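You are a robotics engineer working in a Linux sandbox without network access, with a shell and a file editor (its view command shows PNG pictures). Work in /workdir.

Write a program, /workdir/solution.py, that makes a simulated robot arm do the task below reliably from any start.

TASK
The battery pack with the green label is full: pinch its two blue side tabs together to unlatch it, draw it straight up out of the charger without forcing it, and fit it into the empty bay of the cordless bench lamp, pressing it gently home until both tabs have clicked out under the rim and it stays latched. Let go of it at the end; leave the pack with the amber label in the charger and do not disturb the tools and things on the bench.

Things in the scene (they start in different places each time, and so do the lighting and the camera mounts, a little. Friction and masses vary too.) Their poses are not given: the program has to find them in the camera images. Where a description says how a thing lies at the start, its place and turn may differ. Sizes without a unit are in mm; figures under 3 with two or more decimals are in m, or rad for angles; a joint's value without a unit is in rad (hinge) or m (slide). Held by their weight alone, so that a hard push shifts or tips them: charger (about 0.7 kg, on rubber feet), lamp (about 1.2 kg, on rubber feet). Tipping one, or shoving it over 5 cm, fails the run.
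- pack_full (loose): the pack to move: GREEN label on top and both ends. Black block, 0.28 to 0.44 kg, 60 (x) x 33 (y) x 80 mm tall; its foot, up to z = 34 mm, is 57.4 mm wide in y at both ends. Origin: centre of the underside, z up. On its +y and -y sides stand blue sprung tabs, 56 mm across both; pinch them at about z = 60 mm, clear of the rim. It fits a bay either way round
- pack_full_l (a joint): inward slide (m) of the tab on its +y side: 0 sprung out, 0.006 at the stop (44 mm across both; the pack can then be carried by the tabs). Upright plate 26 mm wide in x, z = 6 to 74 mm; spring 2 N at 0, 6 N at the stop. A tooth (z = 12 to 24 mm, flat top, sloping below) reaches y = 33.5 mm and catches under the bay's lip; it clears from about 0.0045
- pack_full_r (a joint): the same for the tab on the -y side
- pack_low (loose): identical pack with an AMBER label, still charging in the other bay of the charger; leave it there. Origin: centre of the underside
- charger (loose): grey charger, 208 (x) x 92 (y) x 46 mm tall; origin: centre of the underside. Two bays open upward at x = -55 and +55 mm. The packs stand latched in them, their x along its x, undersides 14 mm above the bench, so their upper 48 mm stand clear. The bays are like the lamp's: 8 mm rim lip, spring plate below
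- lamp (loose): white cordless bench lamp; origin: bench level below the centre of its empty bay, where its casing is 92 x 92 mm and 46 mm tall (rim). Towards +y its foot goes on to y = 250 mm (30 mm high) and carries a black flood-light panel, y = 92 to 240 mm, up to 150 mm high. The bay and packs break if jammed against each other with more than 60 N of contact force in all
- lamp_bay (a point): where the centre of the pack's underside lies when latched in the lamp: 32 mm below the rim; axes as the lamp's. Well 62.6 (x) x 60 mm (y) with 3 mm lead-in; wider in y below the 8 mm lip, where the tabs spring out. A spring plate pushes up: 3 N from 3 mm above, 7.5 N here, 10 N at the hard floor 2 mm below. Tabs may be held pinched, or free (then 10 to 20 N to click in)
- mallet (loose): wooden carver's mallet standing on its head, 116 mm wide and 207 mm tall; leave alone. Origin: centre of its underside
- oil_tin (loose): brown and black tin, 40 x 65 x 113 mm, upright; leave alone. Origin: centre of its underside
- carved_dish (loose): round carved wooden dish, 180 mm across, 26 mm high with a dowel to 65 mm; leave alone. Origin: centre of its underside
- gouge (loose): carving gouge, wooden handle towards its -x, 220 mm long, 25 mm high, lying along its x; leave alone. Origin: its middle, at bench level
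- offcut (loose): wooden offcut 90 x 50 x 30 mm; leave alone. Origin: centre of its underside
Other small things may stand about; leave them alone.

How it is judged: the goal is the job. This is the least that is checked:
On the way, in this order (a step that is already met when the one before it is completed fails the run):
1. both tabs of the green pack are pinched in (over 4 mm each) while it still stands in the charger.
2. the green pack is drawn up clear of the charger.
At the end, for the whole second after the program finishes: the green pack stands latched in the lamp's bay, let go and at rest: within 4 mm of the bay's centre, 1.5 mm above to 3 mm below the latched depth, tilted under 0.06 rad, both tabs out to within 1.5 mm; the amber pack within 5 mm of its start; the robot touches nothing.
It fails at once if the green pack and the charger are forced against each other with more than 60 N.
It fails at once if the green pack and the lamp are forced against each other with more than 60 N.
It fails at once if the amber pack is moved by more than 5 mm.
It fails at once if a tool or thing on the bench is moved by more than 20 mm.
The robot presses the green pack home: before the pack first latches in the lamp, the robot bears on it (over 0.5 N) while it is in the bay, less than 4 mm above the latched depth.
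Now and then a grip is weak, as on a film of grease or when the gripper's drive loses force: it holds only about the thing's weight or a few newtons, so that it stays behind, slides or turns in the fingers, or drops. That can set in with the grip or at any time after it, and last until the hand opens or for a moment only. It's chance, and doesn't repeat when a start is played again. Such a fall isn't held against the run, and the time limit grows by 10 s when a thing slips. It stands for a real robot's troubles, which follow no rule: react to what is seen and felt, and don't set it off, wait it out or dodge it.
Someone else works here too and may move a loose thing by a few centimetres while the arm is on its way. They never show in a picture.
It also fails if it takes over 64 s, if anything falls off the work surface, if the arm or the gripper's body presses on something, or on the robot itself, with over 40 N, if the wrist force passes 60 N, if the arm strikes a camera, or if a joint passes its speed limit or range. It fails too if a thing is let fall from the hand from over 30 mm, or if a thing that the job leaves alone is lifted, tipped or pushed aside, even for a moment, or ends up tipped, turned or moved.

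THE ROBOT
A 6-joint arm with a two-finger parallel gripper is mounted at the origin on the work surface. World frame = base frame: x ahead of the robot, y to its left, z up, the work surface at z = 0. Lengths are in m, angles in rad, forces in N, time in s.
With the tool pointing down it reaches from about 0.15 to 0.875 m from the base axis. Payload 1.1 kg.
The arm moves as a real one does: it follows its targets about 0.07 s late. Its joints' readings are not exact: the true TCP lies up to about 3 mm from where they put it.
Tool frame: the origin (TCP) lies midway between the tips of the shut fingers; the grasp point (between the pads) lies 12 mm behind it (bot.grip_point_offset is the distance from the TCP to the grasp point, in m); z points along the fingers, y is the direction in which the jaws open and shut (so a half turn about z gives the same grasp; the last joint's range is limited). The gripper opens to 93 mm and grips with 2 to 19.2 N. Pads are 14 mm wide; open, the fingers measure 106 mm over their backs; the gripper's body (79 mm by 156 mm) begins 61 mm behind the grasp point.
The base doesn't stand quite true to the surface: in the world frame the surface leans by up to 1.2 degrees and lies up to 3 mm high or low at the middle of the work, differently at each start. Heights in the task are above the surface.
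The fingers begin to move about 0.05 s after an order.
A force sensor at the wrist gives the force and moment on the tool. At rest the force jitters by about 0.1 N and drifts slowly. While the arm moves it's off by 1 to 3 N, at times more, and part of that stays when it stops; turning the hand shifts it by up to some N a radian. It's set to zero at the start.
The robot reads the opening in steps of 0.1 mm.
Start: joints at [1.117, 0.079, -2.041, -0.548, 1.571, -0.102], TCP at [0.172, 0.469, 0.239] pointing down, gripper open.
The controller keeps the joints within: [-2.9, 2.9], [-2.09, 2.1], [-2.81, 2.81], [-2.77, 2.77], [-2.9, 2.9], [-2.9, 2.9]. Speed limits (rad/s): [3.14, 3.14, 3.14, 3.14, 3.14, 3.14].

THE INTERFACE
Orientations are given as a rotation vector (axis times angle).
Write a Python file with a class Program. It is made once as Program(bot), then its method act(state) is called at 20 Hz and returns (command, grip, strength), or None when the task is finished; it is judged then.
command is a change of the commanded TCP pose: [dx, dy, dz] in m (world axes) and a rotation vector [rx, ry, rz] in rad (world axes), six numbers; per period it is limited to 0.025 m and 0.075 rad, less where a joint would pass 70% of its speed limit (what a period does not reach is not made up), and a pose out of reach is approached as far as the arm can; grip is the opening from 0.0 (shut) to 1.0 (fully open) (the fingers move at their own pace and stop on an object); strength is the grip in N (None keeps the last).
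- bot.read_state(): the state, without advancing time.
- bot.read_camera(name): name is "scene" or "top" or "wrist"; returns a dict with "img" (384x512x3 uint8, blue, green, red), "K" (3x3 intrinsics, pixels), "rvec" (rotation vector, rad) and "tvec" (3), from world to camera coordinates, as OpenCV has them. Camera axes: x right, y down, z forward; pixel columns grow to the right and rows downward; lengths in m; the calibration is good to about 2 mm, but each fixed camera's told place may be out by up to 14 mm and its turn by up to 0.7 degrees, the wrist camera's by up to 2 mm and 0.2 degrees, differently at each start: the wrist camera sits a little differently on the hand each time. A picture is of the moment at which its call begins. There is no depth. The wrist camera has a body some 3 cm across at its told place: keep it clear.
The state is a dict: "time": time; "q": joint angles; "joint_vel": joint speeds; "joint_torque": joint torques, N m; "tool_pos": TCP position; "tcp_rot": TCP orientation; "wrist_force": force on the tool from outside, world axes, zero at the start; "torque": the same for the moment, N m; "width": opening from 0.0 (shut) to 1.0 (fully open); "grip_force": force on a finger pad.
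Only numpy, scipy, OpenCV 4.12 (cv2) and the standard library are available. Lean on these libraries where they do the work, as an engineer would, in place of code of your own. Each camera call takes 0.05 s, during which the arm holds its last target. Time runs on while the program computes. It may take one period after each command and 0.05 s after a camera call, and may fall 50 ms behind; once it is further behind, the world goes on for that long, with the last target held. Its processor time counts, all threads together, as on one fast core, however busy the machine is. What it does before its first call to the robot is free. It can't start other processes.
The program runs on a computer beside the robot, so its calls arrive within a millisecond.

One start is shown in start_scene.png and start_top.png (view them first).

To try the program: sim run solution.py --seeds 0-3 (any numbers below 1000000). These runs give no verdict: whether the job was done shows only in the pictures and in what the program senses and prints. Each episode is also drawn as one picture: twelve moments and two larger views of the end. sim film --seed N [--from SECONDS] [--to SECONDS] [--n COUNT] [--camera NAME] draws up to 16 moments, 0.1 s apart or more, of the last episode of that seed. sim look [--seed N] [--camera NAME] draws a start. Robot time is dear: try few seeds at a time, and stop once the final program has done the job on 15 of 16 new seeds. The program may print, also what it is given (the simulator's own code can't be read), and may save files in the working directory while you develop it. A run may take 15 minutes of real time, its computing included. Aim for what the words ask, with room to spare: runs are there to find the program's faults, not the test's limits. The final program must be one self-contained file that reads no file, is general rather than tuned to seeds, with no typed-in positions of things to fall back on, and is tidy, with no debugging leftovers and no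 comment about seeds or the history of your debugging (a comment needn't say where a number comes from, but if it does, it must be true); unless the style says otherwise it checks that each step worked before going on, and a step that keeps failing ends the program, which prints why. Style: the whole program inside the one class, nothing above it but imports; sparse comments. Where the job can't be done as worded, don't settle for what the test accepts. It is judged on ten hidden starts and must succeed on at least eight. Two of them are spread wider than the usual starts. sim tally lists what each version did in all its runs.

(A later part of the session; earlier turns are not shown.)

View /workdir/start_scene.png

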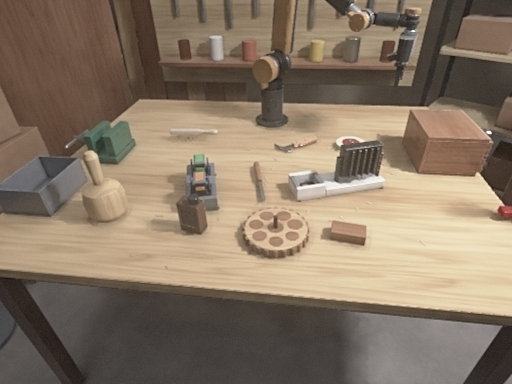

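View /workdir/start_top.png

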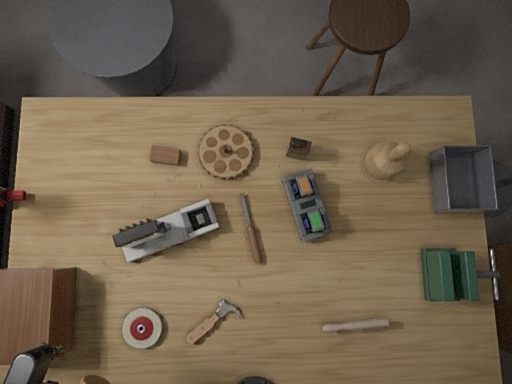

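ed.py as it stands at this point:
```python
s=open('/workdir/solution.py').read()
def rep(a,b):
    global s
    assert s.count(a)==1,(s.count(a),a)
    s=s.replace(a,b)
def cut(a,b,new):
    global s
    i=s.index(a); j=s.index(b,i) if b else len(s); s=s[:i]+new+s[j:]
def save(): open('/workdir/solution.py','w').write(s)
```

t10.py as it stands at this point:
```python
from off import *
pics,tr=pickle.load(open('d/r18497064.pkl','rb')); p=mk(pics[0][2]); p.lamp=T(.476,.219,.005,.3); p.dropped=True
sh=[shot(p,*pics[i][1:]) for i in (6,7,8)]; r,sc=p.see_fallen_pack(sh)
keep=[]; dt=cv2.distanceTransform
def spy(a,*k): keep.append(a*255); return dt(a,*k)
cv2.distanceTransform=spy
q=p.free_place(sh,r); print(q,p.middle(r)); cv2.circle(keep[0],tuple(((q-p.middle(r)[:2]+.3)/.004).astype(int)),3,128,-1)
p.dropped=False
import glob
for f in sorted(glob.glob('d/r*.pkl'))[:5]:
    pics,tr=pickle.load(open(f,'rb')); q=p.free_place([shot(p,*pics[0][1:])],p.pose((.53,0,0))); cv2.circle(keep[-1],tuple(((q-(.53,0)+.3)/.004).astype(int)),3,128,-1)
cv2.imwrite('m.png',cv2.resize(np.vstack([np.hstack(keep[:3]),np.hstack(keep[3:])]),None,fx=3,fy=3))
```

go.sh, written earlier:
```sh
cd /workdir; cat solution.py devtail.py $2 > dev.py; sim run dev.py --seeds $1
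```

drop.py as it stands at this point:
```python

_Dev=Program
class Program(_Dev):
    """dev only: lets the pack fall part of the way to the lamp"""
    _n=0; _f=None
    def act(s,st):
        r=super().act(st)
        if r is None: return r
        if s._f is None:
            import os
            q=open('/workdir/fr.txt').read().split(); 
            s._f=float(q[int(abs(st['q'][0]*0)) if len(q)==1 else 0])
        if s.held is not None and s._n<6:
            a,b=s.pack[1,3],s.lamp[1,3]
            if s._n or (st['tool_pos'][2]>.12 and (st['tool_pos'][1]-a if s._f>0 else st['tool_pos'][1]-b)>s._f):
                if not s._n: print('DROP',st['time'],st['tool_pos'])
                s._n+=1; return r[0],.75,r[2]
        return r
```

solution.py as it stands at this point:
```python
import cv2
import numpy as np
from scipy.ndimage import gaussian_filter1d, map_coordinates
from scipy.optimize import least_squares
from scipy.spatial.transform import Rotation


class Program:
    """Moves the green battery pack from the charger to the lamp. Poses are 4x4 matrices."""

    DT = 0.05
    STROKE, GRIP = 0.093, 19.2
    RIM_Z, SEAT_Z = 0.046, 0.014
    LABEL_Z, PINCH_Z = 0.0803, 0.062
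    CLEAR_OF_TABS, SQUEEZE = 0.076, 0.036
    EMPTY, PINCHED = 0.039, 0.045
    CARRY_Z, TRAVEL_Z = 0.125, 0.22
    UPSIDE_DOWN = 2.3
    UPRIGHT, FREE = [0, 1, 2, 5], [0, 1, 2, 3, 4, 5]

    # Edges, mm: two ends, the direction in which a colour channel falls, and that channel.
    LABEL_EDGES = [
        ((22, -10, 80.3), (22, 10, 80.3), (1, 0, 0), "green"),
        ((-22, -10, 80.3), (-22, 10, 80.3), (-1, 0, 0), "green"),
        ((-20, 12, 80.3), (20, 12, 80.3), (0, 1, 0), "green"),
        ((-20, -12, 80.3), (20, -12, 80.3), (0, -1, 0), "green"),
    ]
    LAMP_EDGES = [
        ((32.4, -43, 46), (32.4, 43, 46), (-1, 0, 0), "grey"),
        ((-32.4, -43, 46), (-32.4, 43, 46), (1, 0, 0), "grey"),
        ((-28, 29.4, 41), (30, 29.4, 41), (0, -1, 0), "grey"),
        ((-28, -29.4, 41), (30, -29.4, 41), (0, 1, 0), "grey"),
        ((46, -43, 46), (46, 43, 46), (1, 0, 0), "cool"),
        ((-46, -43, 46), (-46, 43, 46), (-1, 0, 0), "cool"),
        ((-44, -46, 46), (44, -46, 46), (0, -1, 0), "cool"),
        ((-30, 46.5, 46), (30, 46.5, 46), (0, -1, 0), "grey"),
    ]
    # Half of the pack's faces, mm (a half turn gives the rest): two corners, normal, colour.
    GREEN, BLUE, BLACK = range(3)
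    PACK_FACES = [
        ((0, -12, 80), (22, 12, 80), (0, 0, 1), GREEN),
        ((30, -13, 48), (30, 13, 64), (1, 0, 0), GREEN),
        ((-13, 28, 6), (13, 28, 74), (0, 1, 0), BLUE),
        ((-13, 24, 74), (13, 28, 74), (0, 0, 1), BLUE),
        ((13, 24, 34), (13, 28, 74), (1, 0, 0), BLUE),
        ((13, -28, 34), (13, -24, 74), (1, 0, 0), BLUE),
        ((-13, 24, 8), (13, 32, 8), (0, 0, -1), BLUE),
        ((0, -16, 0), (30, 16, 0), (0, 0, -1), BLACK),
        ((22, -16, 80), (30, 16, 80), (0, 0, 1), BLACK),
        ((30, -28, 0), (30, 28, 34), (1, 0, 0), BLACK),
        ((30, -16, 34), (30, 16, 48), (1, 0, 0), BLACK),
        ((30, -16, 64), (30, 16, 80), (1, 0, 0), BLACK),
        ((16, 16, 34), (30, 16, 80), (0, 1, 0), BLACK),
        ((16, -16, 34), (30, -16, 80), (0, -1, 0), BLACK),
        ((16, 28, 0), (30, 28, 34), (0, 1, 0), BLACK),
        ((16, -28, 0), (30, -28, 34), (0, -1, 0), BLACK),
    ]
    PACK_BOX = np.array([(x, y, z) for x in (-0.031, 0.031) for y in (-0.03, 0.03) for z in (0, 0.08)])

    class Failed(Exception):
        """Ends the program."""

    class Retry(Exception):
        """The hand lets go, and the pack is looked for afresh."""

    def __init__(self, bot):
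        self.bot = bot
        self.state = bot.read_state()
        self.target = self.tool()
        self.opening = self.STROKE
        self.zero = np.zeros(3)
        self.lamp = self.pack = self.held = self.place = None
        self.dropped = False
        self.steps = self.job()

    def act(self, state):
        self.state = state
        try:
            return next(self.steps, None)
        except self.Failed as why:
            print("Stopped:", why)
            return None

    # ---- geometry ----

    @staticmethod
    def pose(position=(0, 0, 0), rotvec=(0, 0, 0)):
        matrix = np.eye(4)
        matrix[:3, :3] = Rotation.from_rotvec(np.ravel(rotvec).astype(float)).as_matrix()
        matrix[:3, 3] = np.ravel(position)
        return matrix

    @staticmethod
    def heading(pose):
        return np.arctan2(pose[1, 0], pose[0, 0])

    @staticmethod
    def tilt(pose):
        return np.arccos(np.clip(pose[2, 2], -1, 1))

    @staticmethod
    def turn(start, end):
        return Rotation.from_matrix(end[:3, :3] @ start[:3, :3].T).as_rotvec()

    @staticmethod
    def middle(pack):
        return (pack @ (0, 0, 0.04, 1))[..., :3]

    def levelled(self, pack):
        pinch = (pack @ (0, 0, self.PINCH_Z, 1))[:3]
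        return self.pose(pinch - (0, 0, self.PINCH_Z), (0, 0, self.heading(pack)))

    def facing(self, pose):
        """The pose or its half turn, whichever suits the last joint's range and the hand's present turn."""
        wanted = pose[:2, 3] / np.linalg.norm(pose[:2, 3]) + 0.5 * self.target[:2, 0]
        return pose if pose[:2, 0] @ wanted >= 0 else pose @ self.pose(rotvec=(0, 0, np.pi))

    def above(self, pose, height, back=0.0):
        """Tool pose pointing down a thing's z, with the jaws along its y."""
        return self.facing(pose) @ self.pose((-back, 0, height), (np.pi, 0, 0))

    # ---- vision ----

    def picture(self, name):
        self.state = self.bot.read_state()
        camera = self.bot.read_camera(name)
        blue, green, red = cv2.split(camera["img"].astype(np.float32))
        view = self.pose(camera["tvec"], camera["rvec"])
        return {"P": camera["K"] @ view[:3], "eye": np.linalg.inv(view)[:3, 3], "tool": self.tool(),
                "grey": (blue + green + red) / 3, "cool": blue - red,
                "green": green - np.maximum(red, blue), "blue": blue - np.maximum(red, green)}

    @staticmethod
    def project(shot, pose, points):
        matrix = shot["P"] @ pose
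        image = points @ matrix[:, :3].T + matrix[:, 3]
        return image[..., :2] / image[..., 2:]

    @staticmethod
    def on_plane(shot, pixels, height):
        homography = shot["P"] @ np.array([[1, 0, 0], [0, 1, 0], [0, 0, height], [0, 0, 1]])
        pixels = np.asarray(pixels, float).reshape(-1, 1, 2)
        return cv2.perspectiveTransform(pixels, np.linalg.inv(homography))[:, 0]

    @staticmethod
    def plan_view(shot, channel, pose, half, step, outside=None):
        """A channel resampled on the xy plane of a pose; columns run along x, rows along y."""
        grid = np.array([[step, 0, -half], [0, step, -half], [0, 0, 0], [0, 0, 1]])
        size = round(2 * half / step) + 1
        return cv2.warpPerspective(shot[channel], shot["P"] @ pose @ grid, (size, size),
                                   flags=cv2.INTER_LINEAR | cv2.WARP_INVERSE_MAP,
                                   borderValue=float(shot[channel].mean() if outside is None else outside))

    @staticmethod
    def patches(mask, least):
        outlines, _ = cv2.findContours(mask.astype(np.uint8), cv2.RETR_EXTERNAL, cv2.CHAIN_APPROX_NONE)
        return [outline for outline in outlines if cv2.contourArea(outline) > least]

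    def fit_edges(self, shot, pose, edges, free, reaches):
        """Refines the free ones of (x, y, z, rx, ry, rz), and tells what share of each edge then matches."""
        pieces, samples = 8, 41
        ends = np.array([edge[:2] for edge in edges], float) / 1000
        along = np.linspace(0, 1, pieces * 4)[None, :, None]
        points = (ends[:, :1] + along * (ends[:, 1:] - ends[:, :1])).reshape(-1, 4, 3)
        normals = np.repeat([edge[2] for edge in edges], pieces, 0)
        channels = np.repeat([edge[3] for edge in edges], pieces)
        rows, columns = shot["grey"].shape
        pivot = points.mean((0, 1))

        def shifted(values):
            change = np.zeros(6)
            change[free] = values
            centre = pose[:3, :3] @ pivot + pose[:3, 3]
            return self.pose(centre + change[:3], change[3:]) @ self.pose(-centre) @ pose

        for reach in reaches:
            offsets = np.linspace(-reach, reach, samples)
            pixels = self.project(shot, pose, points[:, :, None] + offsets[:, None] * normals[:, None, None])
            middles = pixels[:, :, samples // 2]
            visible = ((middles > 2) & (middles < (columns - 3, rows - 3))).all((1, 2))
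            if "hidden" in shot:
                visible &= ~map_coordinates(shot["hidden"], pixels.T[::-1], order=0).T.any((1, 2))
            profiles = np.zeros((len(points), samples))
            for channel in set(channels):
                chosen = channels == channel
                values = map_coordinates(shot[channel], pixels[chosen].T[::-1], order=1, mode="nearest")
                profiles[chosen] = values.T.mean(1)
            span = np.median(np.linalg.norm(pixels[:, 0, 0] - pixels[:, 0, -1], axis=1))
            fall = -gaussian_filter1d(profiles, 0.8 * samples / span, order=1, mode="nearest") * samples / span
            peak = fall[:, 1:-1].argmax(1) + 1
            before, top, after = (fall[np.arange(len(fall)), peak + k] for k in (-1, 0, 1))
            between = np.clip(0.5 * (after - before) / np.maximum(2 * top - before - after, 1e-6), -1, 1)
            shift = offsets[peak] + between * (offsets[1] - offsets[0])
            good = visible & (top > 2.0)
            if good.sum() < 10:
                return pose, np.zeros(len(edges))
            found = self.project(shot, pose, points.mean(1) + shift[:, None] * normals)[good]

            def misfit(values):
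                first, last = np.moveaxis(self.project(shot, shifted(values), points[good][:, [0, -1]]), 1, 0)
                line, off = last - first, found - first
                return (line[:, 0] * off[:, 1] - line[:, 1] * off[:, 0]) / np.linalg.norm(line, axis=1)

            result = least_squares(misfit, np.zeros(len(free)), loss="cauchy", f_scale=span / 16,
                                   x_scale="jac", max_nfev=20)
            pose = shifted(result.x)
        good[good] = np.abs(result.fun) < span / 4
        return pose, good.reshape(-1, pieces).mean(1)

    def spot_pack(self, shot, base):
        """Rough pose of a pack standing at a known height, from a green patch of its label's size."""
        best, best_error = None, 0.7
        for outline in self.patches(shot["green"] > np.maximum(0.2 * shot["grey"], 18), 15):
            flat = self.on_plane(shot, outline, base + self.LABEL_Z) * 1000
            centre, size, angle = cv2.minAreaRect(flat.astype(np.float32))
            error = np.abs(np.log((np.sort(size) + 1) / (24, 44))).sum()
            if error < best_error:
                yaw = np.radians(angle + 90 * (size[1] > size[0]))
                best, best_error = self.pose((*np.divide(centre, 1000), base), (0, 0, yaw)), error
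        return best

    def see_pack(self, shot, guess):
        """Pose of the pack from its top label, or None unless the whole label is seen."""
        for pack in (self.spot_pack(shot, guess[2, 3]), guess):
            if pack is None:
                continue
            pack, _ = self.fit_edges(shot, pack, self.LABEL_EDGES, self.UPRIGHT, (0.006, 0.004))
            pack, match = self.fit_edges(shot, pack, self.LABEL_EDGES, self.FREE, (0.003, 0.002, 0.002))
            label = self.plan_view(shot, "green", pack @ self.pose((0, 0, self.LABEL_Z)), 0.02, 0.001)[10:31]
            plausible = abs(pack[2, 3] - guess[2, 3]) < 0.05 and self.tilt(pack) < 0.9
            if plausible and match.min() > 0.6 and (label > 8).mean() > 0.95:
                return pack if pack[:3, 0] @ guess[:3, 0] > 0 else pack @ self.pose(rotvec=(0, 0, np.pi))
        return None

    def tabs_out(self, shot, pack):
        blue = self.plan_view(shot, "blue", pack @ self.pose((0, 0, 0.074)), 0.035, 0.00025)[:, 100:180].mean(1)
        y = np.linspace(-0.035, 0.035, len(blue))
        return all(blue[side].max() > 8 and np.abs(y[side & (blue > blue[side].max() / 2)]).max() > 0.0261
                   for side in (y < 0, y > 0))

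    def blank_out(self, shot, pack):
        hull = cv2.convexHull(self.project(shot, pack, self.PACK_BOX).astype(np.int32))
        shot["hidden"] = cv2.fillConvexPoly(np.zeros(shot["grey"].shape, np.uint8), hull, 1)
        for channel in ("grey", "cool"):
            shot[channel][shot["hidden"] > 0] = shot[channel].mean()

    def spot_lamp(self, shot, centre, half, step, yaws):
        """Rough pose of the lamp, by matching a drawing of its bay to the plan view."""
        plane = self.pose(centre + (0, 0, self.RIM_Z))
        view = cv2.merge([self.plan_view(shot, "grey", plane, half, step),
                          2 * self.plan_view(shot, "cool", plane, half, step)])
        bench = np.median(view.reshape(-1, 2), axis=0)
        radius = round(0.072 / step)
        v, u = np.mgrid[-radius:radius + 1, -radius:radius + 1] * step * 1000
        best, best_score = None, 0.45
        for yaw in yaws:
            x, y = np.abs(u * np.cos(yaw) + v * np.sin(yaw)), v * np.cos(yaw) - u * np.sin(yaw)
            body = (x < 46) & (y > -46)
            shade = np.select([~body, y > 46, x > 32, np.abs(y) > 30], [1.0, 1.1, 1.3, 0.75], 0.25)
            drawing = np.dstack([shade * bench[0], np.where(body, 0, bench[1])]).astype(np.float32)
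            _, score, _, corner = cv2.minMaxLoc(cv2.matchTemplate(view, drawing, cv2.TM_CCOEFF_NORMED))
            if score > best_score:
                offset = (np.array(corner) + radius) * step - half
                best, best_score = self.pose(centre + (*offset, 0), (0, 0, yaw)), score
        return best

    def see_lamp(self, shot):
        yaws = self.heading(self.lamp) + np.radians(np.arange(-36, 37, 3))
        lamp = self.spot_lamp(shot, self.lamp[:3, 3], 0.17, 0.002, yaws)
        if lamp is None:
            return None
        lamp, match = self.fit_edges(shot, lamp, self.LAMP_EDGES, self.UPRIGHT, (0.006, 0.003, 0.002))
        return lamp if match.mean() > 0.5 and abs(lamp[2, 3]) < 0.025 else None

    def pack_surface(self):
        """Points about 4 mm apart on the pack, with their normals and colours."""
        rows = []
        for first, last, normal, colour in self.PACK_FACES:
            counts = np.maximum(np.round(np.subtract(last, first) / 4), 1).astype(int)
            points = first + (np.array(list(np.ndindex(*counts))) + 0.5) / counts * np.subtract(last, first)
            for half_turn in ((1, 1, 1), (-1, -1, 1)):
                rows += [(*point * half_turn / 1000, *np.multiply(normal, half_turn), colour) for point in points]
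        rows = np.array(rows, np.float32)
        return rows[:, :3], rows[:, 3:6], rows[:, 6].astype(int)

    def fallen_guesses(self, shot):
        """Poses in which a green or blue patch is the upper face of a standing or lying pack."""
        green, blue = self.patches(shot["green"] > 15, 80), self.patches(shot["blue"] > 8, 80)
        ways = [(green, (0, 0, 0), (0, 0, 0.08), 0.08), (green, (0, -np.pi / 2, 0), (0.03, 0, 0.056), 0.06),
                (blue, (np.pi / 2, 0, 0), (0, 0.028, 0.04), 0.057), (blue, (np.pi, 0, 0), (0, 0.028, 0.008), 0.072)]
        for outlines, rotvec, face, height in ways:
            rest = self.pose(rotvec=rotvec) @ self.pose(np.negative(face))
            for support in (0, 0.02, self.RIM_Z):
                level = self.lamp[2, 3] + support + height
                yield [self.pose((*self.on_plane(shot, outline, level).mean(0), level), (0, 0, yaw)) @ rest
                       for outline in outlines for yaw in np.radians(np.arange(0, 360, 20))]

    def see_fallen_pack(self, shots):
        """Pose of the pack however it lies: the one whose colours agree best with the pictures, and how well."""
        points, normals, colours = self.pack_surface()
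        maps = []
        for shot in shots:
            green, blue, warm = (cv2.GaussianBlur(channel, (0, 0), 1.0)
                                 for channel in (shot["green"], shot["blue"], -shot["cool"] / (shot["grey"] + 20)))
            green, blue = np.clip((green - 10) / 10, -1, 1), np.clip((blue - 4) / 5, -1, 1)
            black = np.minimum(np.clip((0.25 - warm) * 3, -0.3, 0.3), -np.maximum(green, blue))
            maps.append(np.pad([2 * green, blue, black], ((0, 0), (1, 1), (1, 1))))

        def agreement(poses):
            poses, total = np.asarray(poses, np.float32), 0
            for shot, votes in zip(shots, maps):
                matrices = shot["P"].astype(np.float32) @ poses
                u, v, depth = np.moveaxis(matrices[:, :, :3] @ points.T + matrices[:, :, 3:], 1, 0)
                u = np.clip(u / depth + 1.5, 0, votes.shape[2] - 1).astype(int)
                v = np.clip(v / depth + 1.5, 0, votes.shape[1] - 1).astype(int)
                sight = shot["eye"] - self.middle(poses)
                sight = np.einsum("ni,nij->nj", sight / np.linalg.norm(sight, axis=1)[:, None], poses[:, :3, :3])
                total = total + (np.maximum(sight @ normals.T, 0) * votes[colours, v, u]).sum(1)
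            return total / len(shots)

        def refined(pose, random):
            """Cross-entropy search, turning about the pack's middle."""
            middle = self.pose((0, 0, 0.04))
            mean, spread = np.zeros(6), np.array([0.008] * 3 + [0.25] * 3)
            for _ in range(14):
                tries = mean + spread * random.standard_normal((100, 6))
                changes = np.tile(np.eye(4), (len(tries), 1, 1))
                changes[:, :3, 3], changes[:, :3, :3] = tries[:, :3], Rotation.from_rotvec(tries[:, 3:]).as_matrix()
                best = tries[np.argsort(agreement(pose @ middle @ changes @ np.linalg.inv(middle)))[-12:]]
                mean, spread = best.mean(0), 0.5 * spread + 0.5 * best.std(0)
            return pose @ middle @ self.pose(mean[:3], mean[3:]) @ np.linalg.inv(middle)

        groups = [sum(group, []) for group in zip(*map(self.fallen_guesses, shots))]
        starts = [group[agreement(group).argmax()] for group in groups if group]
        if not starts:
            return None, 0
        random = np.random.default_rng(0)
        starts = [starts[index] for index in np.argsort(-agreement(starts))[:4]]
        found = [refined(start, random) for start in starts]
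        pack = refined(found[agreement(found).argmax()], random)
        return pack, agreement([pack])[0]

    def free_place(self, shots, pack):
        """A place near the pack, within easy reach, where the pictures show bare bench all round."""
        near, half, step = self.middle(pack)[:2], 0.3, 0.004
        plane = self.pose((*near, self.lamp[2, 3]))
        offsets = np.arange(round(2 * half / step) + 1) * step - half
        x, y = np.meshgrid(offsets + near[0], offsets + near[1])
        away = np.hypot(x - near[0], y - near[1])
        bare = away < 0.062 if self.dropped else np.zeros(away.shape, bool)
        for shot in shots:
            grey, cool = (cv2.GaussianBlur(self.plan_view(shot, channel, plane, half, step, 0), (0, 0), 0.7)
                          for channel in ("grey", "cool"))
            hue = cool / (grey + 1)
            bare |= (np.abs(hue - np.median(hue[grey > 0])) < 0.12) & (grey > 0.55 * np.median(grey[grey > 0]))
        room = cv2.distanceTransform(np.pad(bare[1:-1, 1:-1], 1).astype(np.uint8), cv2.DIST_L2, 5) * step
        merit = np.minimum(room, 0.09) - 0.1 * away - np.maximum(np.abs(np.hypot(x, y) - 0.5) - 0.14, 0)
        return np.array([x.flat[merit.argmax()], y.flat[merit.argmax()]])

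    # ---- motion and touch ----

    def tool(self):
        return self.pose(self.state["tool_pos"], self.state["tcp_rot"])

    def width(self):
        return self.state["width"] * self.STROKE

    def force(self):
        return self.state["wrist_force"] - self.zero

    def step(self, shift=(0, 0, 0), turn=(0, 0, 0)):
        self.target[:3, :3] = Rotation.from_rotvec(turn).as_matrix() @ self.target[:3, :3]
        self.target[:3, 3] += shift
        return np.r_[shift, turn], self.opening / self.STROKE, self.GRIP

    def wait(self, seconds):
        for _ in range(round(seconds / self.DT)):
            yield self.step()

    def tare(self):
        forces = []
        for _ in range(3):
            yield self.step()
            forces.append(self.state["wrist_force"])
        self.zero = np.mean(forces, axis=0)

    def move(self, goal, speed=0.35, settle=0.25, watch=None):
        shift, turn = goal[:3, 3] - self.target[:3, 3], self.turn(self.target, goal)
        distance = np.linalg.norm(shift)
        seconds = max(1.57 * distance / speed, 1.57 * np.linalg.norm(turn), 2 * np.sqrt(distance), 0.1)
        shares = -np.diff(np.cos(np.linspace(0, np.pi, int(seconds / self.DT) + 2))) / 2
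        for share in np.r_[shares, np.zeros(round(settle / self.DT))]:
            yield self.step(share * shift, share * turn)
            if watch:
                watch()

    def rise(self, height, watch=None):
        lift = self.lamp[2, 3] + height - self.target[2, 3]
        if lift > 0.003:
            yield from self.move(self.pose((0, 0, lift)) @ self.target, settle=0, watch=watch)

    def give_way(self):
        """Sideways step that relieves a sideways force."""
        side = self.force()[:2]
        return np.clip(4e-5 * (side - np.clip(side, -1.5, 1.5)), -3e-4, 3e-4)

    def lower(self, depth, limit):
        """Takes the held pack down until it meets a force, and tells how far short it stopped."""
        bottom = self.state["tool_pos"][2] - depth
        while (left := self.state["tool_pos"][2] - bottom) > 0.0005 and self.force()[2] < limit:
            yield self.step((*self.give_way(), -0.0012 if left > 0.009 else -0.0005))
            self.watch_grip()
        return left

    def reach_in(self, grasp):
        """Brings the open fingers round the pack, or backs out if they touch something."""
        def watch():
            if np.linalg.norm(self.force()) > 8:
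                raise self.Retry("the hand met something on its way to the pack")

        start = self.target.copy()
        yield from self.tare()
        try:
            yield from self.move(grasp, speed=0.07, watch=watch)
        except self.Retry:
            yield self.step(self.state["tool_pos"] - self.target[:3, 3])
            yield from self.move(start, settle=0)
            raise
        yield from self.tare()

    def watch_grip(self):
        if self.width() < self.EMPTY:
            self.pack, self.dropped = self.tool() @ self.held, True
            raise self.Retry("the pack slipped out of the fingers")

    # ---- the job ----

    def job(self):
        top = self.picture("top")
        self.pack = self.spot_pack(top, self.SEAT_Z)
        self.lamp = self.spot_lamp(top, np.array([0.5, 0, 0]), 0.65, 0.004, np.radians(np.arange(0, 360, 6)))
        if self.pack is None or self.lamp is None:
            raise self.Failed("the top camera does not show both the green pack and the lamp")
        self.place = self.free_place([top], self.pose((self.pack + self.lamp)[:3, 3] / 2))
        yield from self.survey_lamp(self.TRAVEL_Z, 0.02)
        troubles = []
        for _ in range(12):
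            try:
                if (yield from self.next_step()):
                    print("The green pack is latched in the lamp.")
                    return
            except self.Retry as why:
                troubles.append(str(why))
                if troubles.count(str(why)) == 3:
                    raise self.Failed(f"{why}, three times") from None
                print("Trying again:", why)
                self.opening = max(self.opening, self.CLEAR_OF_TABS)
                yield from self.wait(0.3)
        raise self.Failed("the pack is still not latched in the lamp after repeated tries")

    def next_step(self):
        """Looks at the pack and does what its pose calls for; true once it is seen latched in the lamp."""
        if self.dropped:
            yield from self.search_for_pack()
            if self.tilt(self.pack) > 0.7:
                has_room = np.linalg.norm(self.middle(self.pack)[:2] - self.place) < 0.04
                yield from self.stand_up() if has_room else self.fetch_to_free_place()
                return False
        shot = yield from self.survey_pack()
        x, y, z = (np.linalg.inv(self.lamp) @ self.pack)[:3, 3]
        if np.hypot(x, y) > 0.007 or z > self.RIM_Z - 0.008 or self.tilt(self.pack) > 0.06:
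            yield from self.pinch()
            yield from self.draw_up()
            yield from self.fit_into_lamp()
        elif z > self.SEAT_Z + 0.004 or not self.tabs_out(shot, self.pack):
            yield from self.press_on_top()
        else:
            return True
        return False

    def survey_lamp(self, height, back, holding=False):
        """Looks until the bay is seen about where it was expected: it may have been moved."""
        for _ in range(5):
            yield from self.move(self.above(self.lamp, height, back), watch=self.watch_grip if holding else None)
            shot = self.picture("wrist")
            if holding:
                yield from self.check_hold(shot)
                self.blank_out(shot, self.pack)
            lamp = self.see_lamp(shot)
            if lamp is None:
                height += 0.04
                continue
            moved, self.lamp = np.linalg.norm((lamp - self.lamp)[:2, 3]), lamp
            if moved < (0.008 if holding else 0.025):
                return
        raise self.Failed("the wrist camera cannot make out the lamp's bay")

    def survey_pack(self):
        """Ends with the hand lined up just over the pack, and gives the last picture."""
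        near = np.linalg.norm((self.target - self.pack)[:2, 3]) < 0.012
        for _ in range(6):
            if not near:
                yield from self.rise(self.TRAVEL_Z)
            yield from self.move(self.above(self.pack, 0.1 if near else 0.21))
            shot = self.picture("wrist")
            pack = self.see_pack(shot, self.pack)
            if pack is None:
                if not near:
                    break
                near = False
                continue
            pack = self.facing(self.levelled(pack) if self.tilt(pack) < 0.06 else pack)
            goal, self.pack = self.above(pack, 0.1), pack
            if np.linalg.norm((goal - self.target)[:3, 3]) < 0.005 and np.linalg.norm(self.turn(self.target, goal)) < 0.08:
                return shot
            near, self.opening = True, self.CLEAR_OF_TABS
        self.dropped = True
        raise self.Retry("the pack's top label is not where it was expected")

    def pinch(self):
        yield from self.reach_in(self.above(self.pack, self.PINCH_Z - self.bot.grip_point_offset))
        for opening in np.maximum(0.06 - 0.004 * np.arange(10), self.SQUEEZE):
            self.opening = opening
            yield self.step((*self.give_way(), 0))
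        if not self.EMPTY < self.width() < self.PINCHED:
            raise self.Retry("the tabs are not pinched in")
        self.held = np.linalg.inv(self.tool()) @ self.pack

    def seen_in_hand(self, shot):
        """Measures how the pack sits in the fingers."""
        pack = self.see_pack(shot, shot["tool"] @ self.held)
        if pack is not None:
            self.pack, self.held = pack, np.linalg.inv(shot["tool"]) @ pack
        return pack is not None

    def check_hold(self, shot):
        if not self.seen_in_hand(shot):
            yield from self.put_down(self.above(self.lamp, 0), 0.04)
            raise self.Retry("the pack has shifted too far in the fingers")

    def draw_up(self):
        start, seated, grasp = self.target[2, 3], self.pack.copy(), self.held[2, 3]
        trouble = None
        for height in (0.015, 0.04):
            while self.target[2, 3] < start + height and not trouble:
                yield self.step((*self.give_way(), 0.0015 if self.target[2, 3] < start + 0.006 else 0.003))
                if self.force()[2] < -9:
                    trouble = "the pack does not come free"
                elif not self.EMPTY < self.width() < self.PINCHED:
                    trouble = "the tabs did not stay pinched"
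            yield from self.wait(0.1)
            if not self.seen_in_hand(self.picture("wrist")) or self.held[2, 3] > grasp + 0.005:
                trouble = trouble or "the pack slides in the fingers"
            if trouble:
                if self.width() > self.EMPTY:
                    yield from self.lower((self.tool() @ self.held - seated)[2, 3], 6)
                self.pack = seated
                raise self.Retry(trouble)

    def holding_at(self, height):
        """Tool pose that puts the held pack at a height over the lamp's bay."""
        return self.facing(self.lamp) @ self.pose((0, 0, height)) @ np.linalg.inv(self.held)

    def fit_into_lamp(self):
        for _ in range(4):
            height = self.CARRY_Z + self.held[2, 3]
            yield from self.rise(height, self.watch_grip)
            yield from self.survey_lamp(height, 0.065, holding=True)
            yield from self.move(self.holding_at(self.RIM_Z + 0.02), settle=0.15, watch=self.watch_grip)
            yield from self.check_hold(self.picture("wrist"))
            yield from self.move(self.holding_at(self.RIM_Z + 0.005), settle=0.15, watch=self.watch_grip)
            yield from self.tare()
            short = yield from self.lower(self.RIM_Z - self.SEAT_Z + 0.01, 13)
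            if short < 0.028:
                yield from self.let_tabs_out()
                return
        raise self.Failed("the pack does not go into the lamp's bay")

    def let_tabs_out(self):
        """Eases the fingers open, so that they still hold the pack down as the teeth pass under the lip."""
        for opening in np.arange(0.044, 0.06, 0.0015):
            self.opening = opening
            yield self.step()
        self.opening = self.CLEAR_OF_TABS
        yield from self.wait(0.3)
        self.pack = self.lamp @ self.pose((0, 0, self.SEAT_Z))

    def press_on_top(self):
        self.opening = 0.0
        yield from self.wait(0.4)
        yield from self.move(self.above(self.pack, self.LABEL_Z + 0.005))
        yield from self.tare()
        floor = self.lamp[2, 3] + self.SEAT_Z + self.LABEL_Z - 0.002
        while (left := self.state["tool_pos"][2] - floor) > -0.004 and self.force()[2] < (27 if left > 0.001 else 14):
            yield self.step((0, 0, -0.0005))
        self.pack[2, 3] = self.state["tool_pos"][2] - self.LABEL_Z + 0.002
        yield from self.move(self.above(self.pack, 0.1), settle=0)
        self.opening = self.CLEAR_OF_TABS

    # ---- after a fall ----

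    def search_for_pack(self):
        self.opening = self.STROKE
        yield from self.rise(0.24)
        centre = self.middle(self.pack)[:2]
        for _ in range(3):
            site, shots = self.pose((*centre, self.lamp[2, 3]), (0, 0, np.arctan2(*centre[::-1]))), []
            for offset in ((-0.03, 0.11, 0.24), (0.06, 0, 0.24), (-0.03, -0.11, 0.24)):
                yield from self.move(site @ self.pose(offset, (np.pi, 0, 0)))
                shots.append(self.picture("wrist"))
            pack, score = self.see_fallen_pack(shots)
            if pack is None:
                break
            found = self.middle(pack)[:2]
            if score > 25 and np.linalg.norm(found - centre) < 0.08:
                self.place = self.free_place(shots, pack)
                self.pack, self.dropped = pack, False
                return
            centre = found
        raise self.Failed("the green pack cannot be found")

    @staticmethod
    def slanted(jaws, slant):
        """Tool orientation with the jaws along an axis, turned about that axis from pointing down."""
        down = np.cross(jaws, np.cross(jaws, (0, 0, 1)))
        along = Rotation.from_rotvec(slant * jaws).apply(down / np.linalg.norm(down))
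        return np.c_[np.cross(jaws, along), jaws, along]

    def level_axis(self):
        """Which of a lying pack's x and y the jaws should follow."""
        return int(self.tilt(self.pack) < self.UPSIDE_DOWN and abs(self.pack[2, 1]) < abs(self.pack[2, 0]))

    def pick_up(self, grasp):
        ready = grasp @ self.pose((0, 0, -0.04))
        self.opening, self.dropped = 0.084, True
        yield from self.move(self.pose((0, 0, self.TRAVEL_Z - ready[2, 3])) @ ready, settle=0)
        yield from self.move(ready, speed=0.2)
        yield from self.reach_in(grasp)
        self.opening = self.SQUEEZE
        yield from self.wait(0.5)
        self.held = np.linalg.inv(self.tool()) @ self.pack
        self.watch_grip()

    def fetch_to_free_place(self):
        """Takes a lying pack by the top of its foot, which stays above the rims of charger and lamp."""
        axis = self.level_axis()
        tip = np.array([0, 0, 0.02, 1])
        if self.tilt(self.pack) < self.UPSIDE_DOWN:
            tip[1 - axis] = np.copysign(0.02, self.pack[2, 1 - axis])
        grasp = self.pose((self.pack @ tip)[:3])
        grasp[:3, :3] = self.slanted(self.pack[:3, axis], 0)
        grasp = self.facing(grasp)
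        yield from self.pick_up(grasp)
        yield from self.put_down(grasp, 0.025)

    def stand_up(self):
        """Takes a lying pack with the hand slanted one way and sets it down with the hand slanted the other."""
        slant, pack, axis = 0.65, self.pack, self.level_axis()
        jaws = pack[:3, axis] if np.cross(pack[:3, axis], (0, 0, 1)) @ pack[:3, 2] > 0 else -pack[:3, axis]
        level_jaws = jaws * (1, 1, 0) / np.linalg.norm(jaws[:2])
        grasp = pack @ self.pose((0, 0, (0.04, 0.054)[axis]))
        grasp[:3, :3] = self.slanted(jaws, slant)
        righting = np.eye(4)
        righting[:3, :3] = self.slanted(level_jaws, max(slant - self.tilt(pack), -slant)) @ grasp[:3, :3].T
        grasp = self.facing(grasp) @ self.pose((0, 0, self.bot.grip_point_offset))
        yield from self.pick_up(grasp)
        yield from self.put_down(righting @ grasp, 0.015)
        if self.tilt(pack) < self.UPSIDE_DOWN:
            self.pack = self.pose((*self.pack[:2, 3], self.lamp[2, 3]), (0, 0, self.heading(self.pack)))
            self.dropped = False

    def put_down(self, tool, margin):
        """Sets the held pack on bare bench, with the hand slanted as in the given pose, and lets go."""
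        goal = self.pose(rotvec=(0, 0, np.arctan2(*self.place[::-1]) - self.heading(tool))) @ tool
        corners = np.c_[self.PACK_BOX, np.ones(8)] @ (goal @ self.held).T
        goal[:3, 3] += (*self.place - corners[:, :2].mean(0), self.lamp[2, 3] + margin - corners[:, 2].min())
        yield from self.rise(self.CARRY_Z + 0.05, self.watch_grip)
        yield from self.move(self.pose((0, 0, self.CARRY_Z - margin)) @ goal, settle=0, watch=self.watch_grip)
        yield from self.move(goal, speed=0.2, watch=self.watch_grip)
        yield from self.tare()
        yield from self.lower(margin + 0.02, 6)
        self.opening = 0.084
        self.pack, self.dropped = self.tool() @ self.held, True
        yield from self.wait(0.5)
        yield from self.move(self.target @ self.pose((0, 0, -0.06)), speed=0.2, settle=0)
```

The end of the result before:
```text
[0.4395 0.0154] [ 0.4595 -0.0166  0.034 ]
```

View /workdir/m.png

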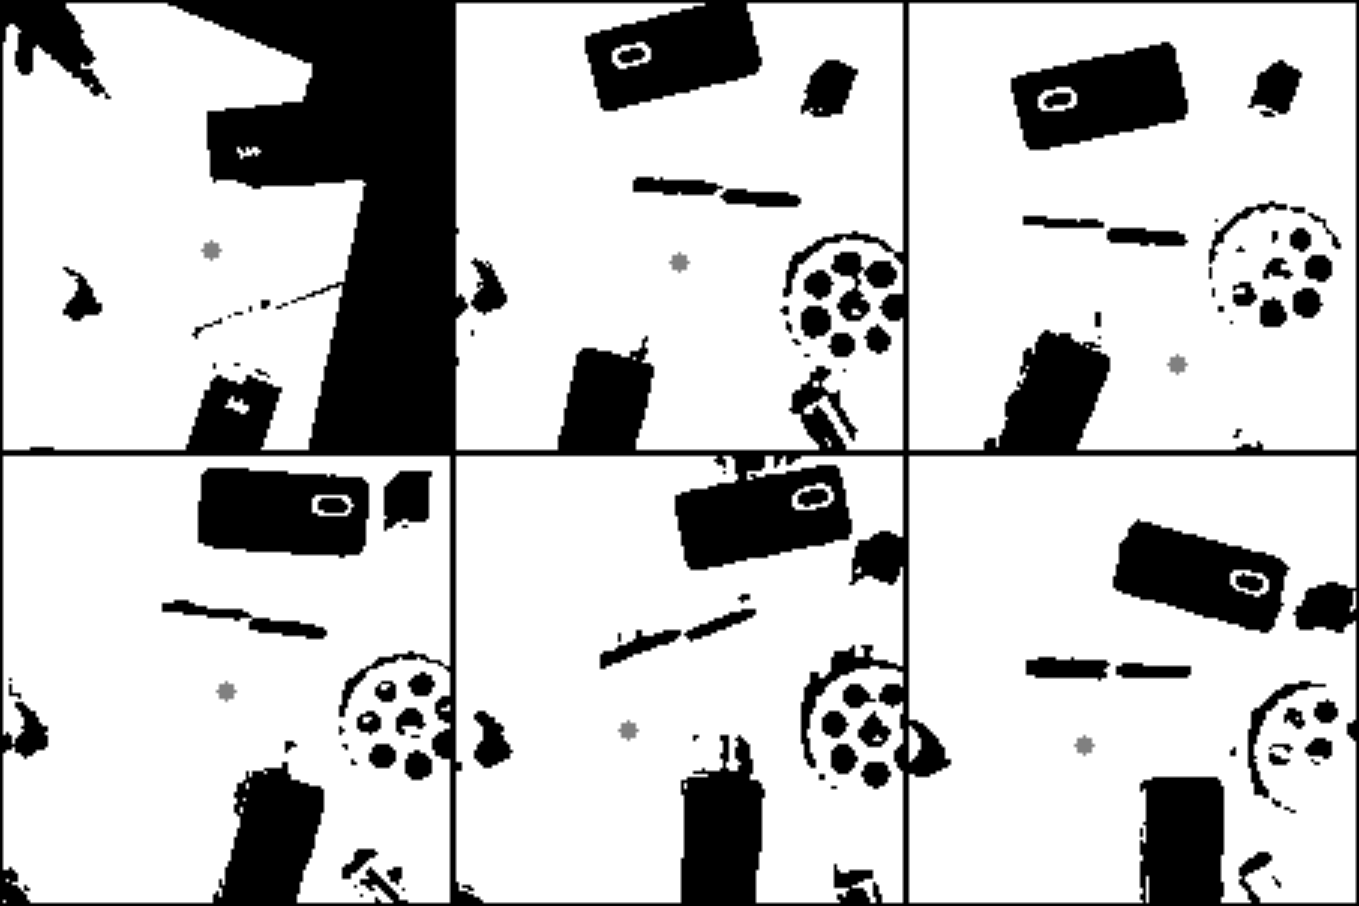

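```bash
cd /workdir; python3 - <<'E'
from ed import *
rep("        plane = self.pose((*near, self.lamp[2, 3]))","        plane = self.pose((*near, self.lamp[2, 3] + 0.01))")
rep("        bare = away < 0.062 if self.dropped else np.zeros(away.shape, bool)\n","        votes = 0\n")
rep("""            bare |= (np.abs(hue - np.median(hue[grey > 0])) < 0.12) & (grey > 0.55 * np.median(grey[grey > 0]))
""","""            like_bench = (np.abs(hue - np.median(hue[grey > 0])) < 0.12) & (grey > 0.55 * np.median(grey[grey > 0]))
            votes = votes + np.where(like_bench, 1, -1) * (grey > 0)
        bare = (votes > 0) | (self.dropped & (away < 0.065))
""")
rep("                self.place = self.free_place(shots, pack)\n","                if not self.at_free_place(pack):\n                    self.place = self.free_place(shots, pack)\n")
rep("""                has_room = np.linalg.norm(self.middle(self.pack)[:2] - self.place) < 0.04
                yield from self.stand_up() if has_room else self.fetch_to_free_place()
""","""                yield from self.stand_up() if self.at_free_place(self.pack) else self.fetch_to_free_place()
""")
rep("    @staticmethod\n    def slanted","""    def at_free_place(self, pack):
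        return np.linalg.norm(self.middle(pack)[:2] - self.place) < 0.03

    @staticmethod
    def slanted""")
save()
E
python3 t10.py; echo 0.035 > fr.txt; bash go.sh 10 drop.py
```

View /workdir/m.png

```text
[0.3755 0.0434] [ 0.4595 -0.0166  0.034 ]
seed 10: ran (33.41 s, 1.46 s of it while the program computed)
  peaks (forces smoothed over 0.04 s; joint_speed as a share of its limit): {'wrist_N': 13.29, 'joint_speed': 0.34}
  printed:
    2.68 #1 lamp 4 [412.6, 154.1, 7.7, 0.0, 0.0, 17.0] [7 8 8 8 8 8 8 7]
    5.18 #2 pack [532.5, -266.0, 18.6, -1.3, -1.1, 170.2] [0.6, 0.8, -205.9, -1.3, -1.1, 179.4] w93.0
    6.13 #3 pack [532.6, -267.5, 17.7, 0.5, 0.8, -9.7] [-1.0, 0.0, -100.7, 0.5, 0.8, 0.1] w76.0
    8.83 #4 pack [531.7, -266.0, 30.9, 0.3, 0.9, -9.7] [-1.0, 1.8, -51.8, 0.3, 0.9, 0.0] w41.3
    9.43 #5 pack [533.3, -266.7, 59.8, 0.3, 0.7, -9.9] [-1.0, 1.8, -51.8, 0.3, 0.9, -0.1] w41.3
    DROP 10.5333 [ 0.51265626 -0.22274166  0.18439168]
    Trying again: the pack slipped out of the fingers
    15.03 #8 fallen [480.7, -150.9, 1.7, 1.8, -1.1, 167.5] 173.00998084096136 tilt 0.04 0.5
    18.84 #11 fallen [474.9, -149.7, 3.8, 1.9, -6.1, 166.7] 164.09749964490348 tilt 0.11 0.46
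    20.31 #12 pack [482.6, -149.7, 5.8, -0.0, -0.7, 166.3] [7.4, 0.9, -206.7, -2.0, 5.4, 179.3] w93.0
    21.31 #13 pack [481.8, -149.6, 4.4, 0.4, 1.0, -13.7] [-2.4, 0.2, -102.3, 0.4, 1.1, 0.1] w76.0
    24.01 #14 pack [482.0, -147.7, 18.8, 0.5, 0.8, -13.6] [-0.9, 2.0, -51.5, 0.5, 0.9, 0.1] w41.3
    24.61 #15 pack [483.1, -148.2, 46.8, 0.5, 0.7, -13.6] [-0.9, 2.0, -51.4, 0.5, 0.9, 0.1] w41.3
    26.96 #16 pack [349.5, 137.4, 133.6, 0.5, 0.7, 17.1] [-0.4, 2.0, -51.2, 0.5, 0.8, 0.0] w41.3
    26.96 #16 lamp 4 [412.2, 153.9, 7.4, 0.0, 0.0, 16.9] [8 8 8 8 8 8 8 8]
    27.76 #17 pack [411.5, 153.3, 72.6, 0.0, 0.2, 16.7] [-0.6, 2.0, -51.3, 0.5, 0.9, -0.0] w41.3
    32.06 #18 pack [413.6, 155.5, 22.4, 1.1, 0.2, 16.9] [2.4, 0.9, -98.8, 1.1, 0.2, 0.0] w76.0
    The green pack is latched in the lamp.
    d/r19198349.pkl
seed 10 drawn, picture: /workdir/pics/film_19_10.png
1 run
```

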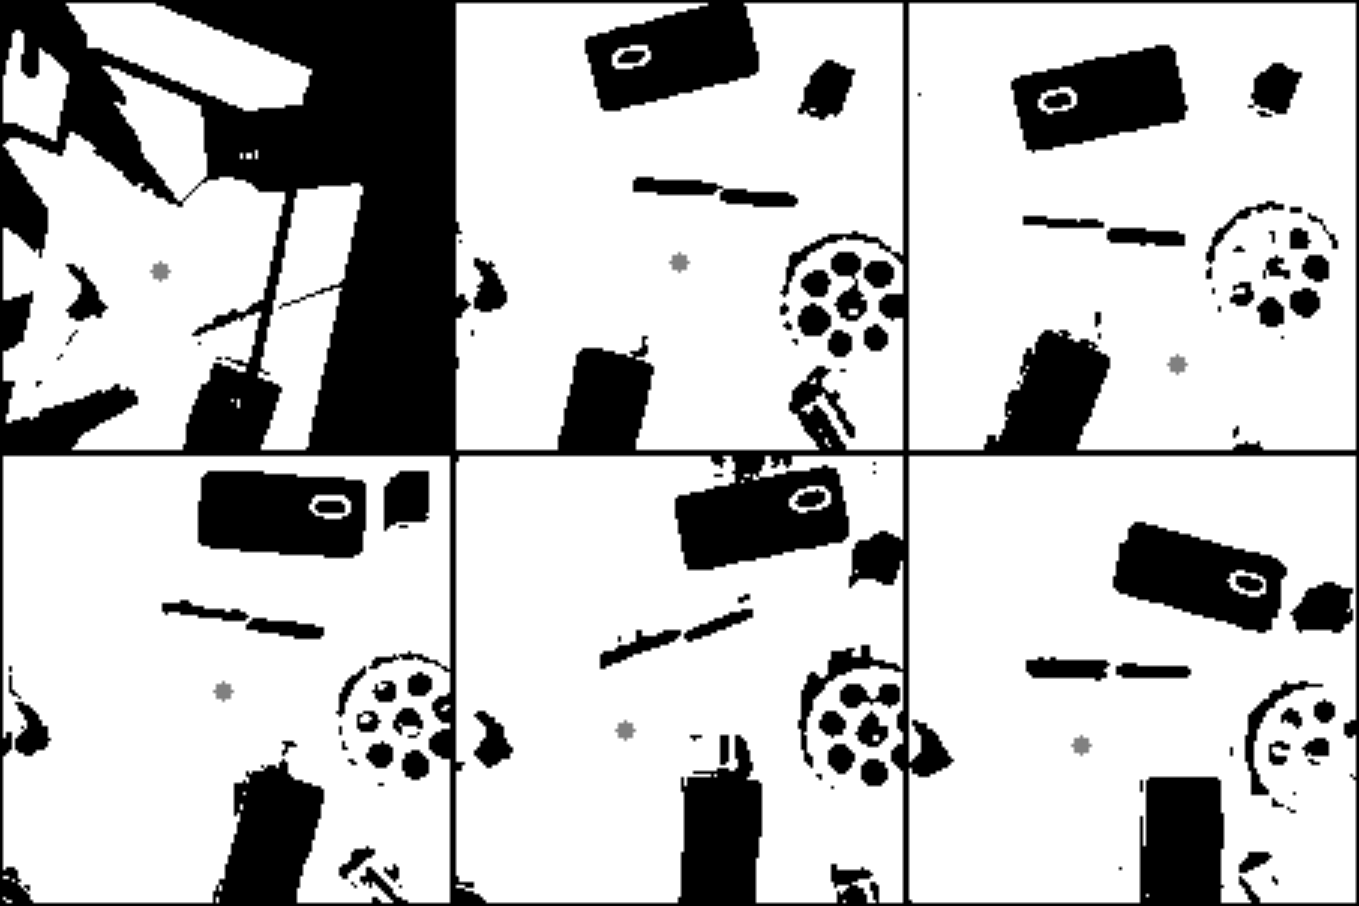

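```bash
cd /workdir; python3 - <<'E'
from ed import *
cut("            like_bench =","        bare =","""            lit = grey > 0.55 * np.median(grey[grey > 0])
            votes = votes + lit * np.where(np.abs(hue - np.median(hue[lit])) < 0.12, 1, -1)
""")
save()
E
python3 t10.py
cat > tip.py <<'E'

_Dev=Program
class Program(_Dev):
    """dev only: tips the pack over on the bench once"""
    _done=False
    def fit_into_lamp(s):
        if s._done:
            yield from super().fit_into_lamp(); return
        s._done=True
        rx,ry,yaw=map(float,open('/workdir/fr.txt').read().split())
        yield from s.rise(.18)
        g=s.pose((*s.place,0),(0,0,yaw))@s.pose((0,0,.18),(rx,ry,0))@s.pose(rotvec=(np.pi,0,0))
        yield from s.move(g,settle=0); g[2,3]=.058 if ry else .075
        yield from s.move(g); s.opening=.093
        yield from s.wait(.4); yield from s.move(s.target@s.pose((0,0,-.05)),settle=0)
        s.pack,s.dropped=s.pose((*s.place,0)),True
        s.place=s.place+(.1,0)
        raise s.Retry('TIPPED')
E
echo 0 -0.95 0.5 > fr.txt; bash go.sh 10 tip.py
```

```text
[0.4635 0.0114] [ 0.4595 -0.0166  0.034 ]
seed 10: ran (44.53 s, 1.02 s of it while the program computed)
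  peaks (forces smoothed over 0.04 s; joint_speed as a share of its limit): {'wrist_N': 12.45, 'joint_speed': 0.49}
  printed:
    2.67 #1 lamp 4 [412.6, 154.1, 7.7, 0.0, 0.0, 17.0] [7 8 8 8 8 8 8 8]
    5.17 #2 pack [532.4, -267.9, 18.8, 0.0, -1.0, 170.3] [0.8, -1.1, -205.7, 0.0, -1.1, 179.4] w93.0
    6.12 #3 pack [532.3, -267.6, 17.7, 0.4, 0.9, -9.7] [-1.4, -0.0, -101.0, 0.4, 1.0, -0.0] w76.0
    8.82 #4 pack [531.7, -265.9, 30.9, 0.4, 1.0, -9.7] [-1.0, 1.8, -51.7, 0.3, 1.0, 0.0] w41.3
    9.43 #5 pack [533.2, -266.3, 59.7, 0.5, 0.8, -9.8] [-1.1, 2.0, -51.8, 0.5, 1.0, -0.1] w41.3
    Trying again: TIPPED
    18.93 #8 fallen [550.3, 75.0, 30.9, 46.9, -83.9, -18.7] 94.00959093998249 tilt 1.5 0.51
    32.08 #9 pack [535.0, 68.2, 6.5, 0.9, 0.5, 8.8] [-9.1, 3.5, -211.6, 0.9, 0.6, 1.9] w84.0
    33.08 #10 pack [535.2, 68.3, 5.9, 1.3, 0.3, 8.8] [-0.3, 1.3, -100.7, 1.3, 0.3, 0.0] w76.0
    35.77 #11 pack [533.8, 69.5, 19.6, 1.0, 0.6, 8.8] [-1.1, 2.6, -52.0, 1.0, 0.7, 0.0] w41.3
    36.38 #12 pack [535.0, 69.3, 47.8, 0.8, 0.5, 8.8] [-1.1, 2.4, -52.0, 0.9, 0.8, 0.0] w41.3
    38.17 #13 pack [349.5, 137.1, 133.8, 0.7, 0.5, 17.1] [-0.9, 2.1, -51.8, 0.7, 0.7, 0.1] w41.3
    38.17 #13 lamp 4 [412.3, 153.9, 7.0, 0.0, 0.0, 16.9] [8 8 8 8 8 8 8 8]
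    38.98 #14 pack [411.6, 153.4, 71.8, -0.0, 0.1, 16.8] [-0.9, 2.1, -51.9, 0.7, 0.7, 0.1] w41.3
    43.17 #15 pack [413.9, 155.5, 22.4, 0.9, 0.1, 16.9] [2.6, 0.4, -98.4, 0.9, 0.1, -0.1] w76.0
    The green pack is latched in the lamp.
    d/r19260419.pkl
seed 10 drawn, picture: /workdir/pics/film_20_10.png
1 run
```

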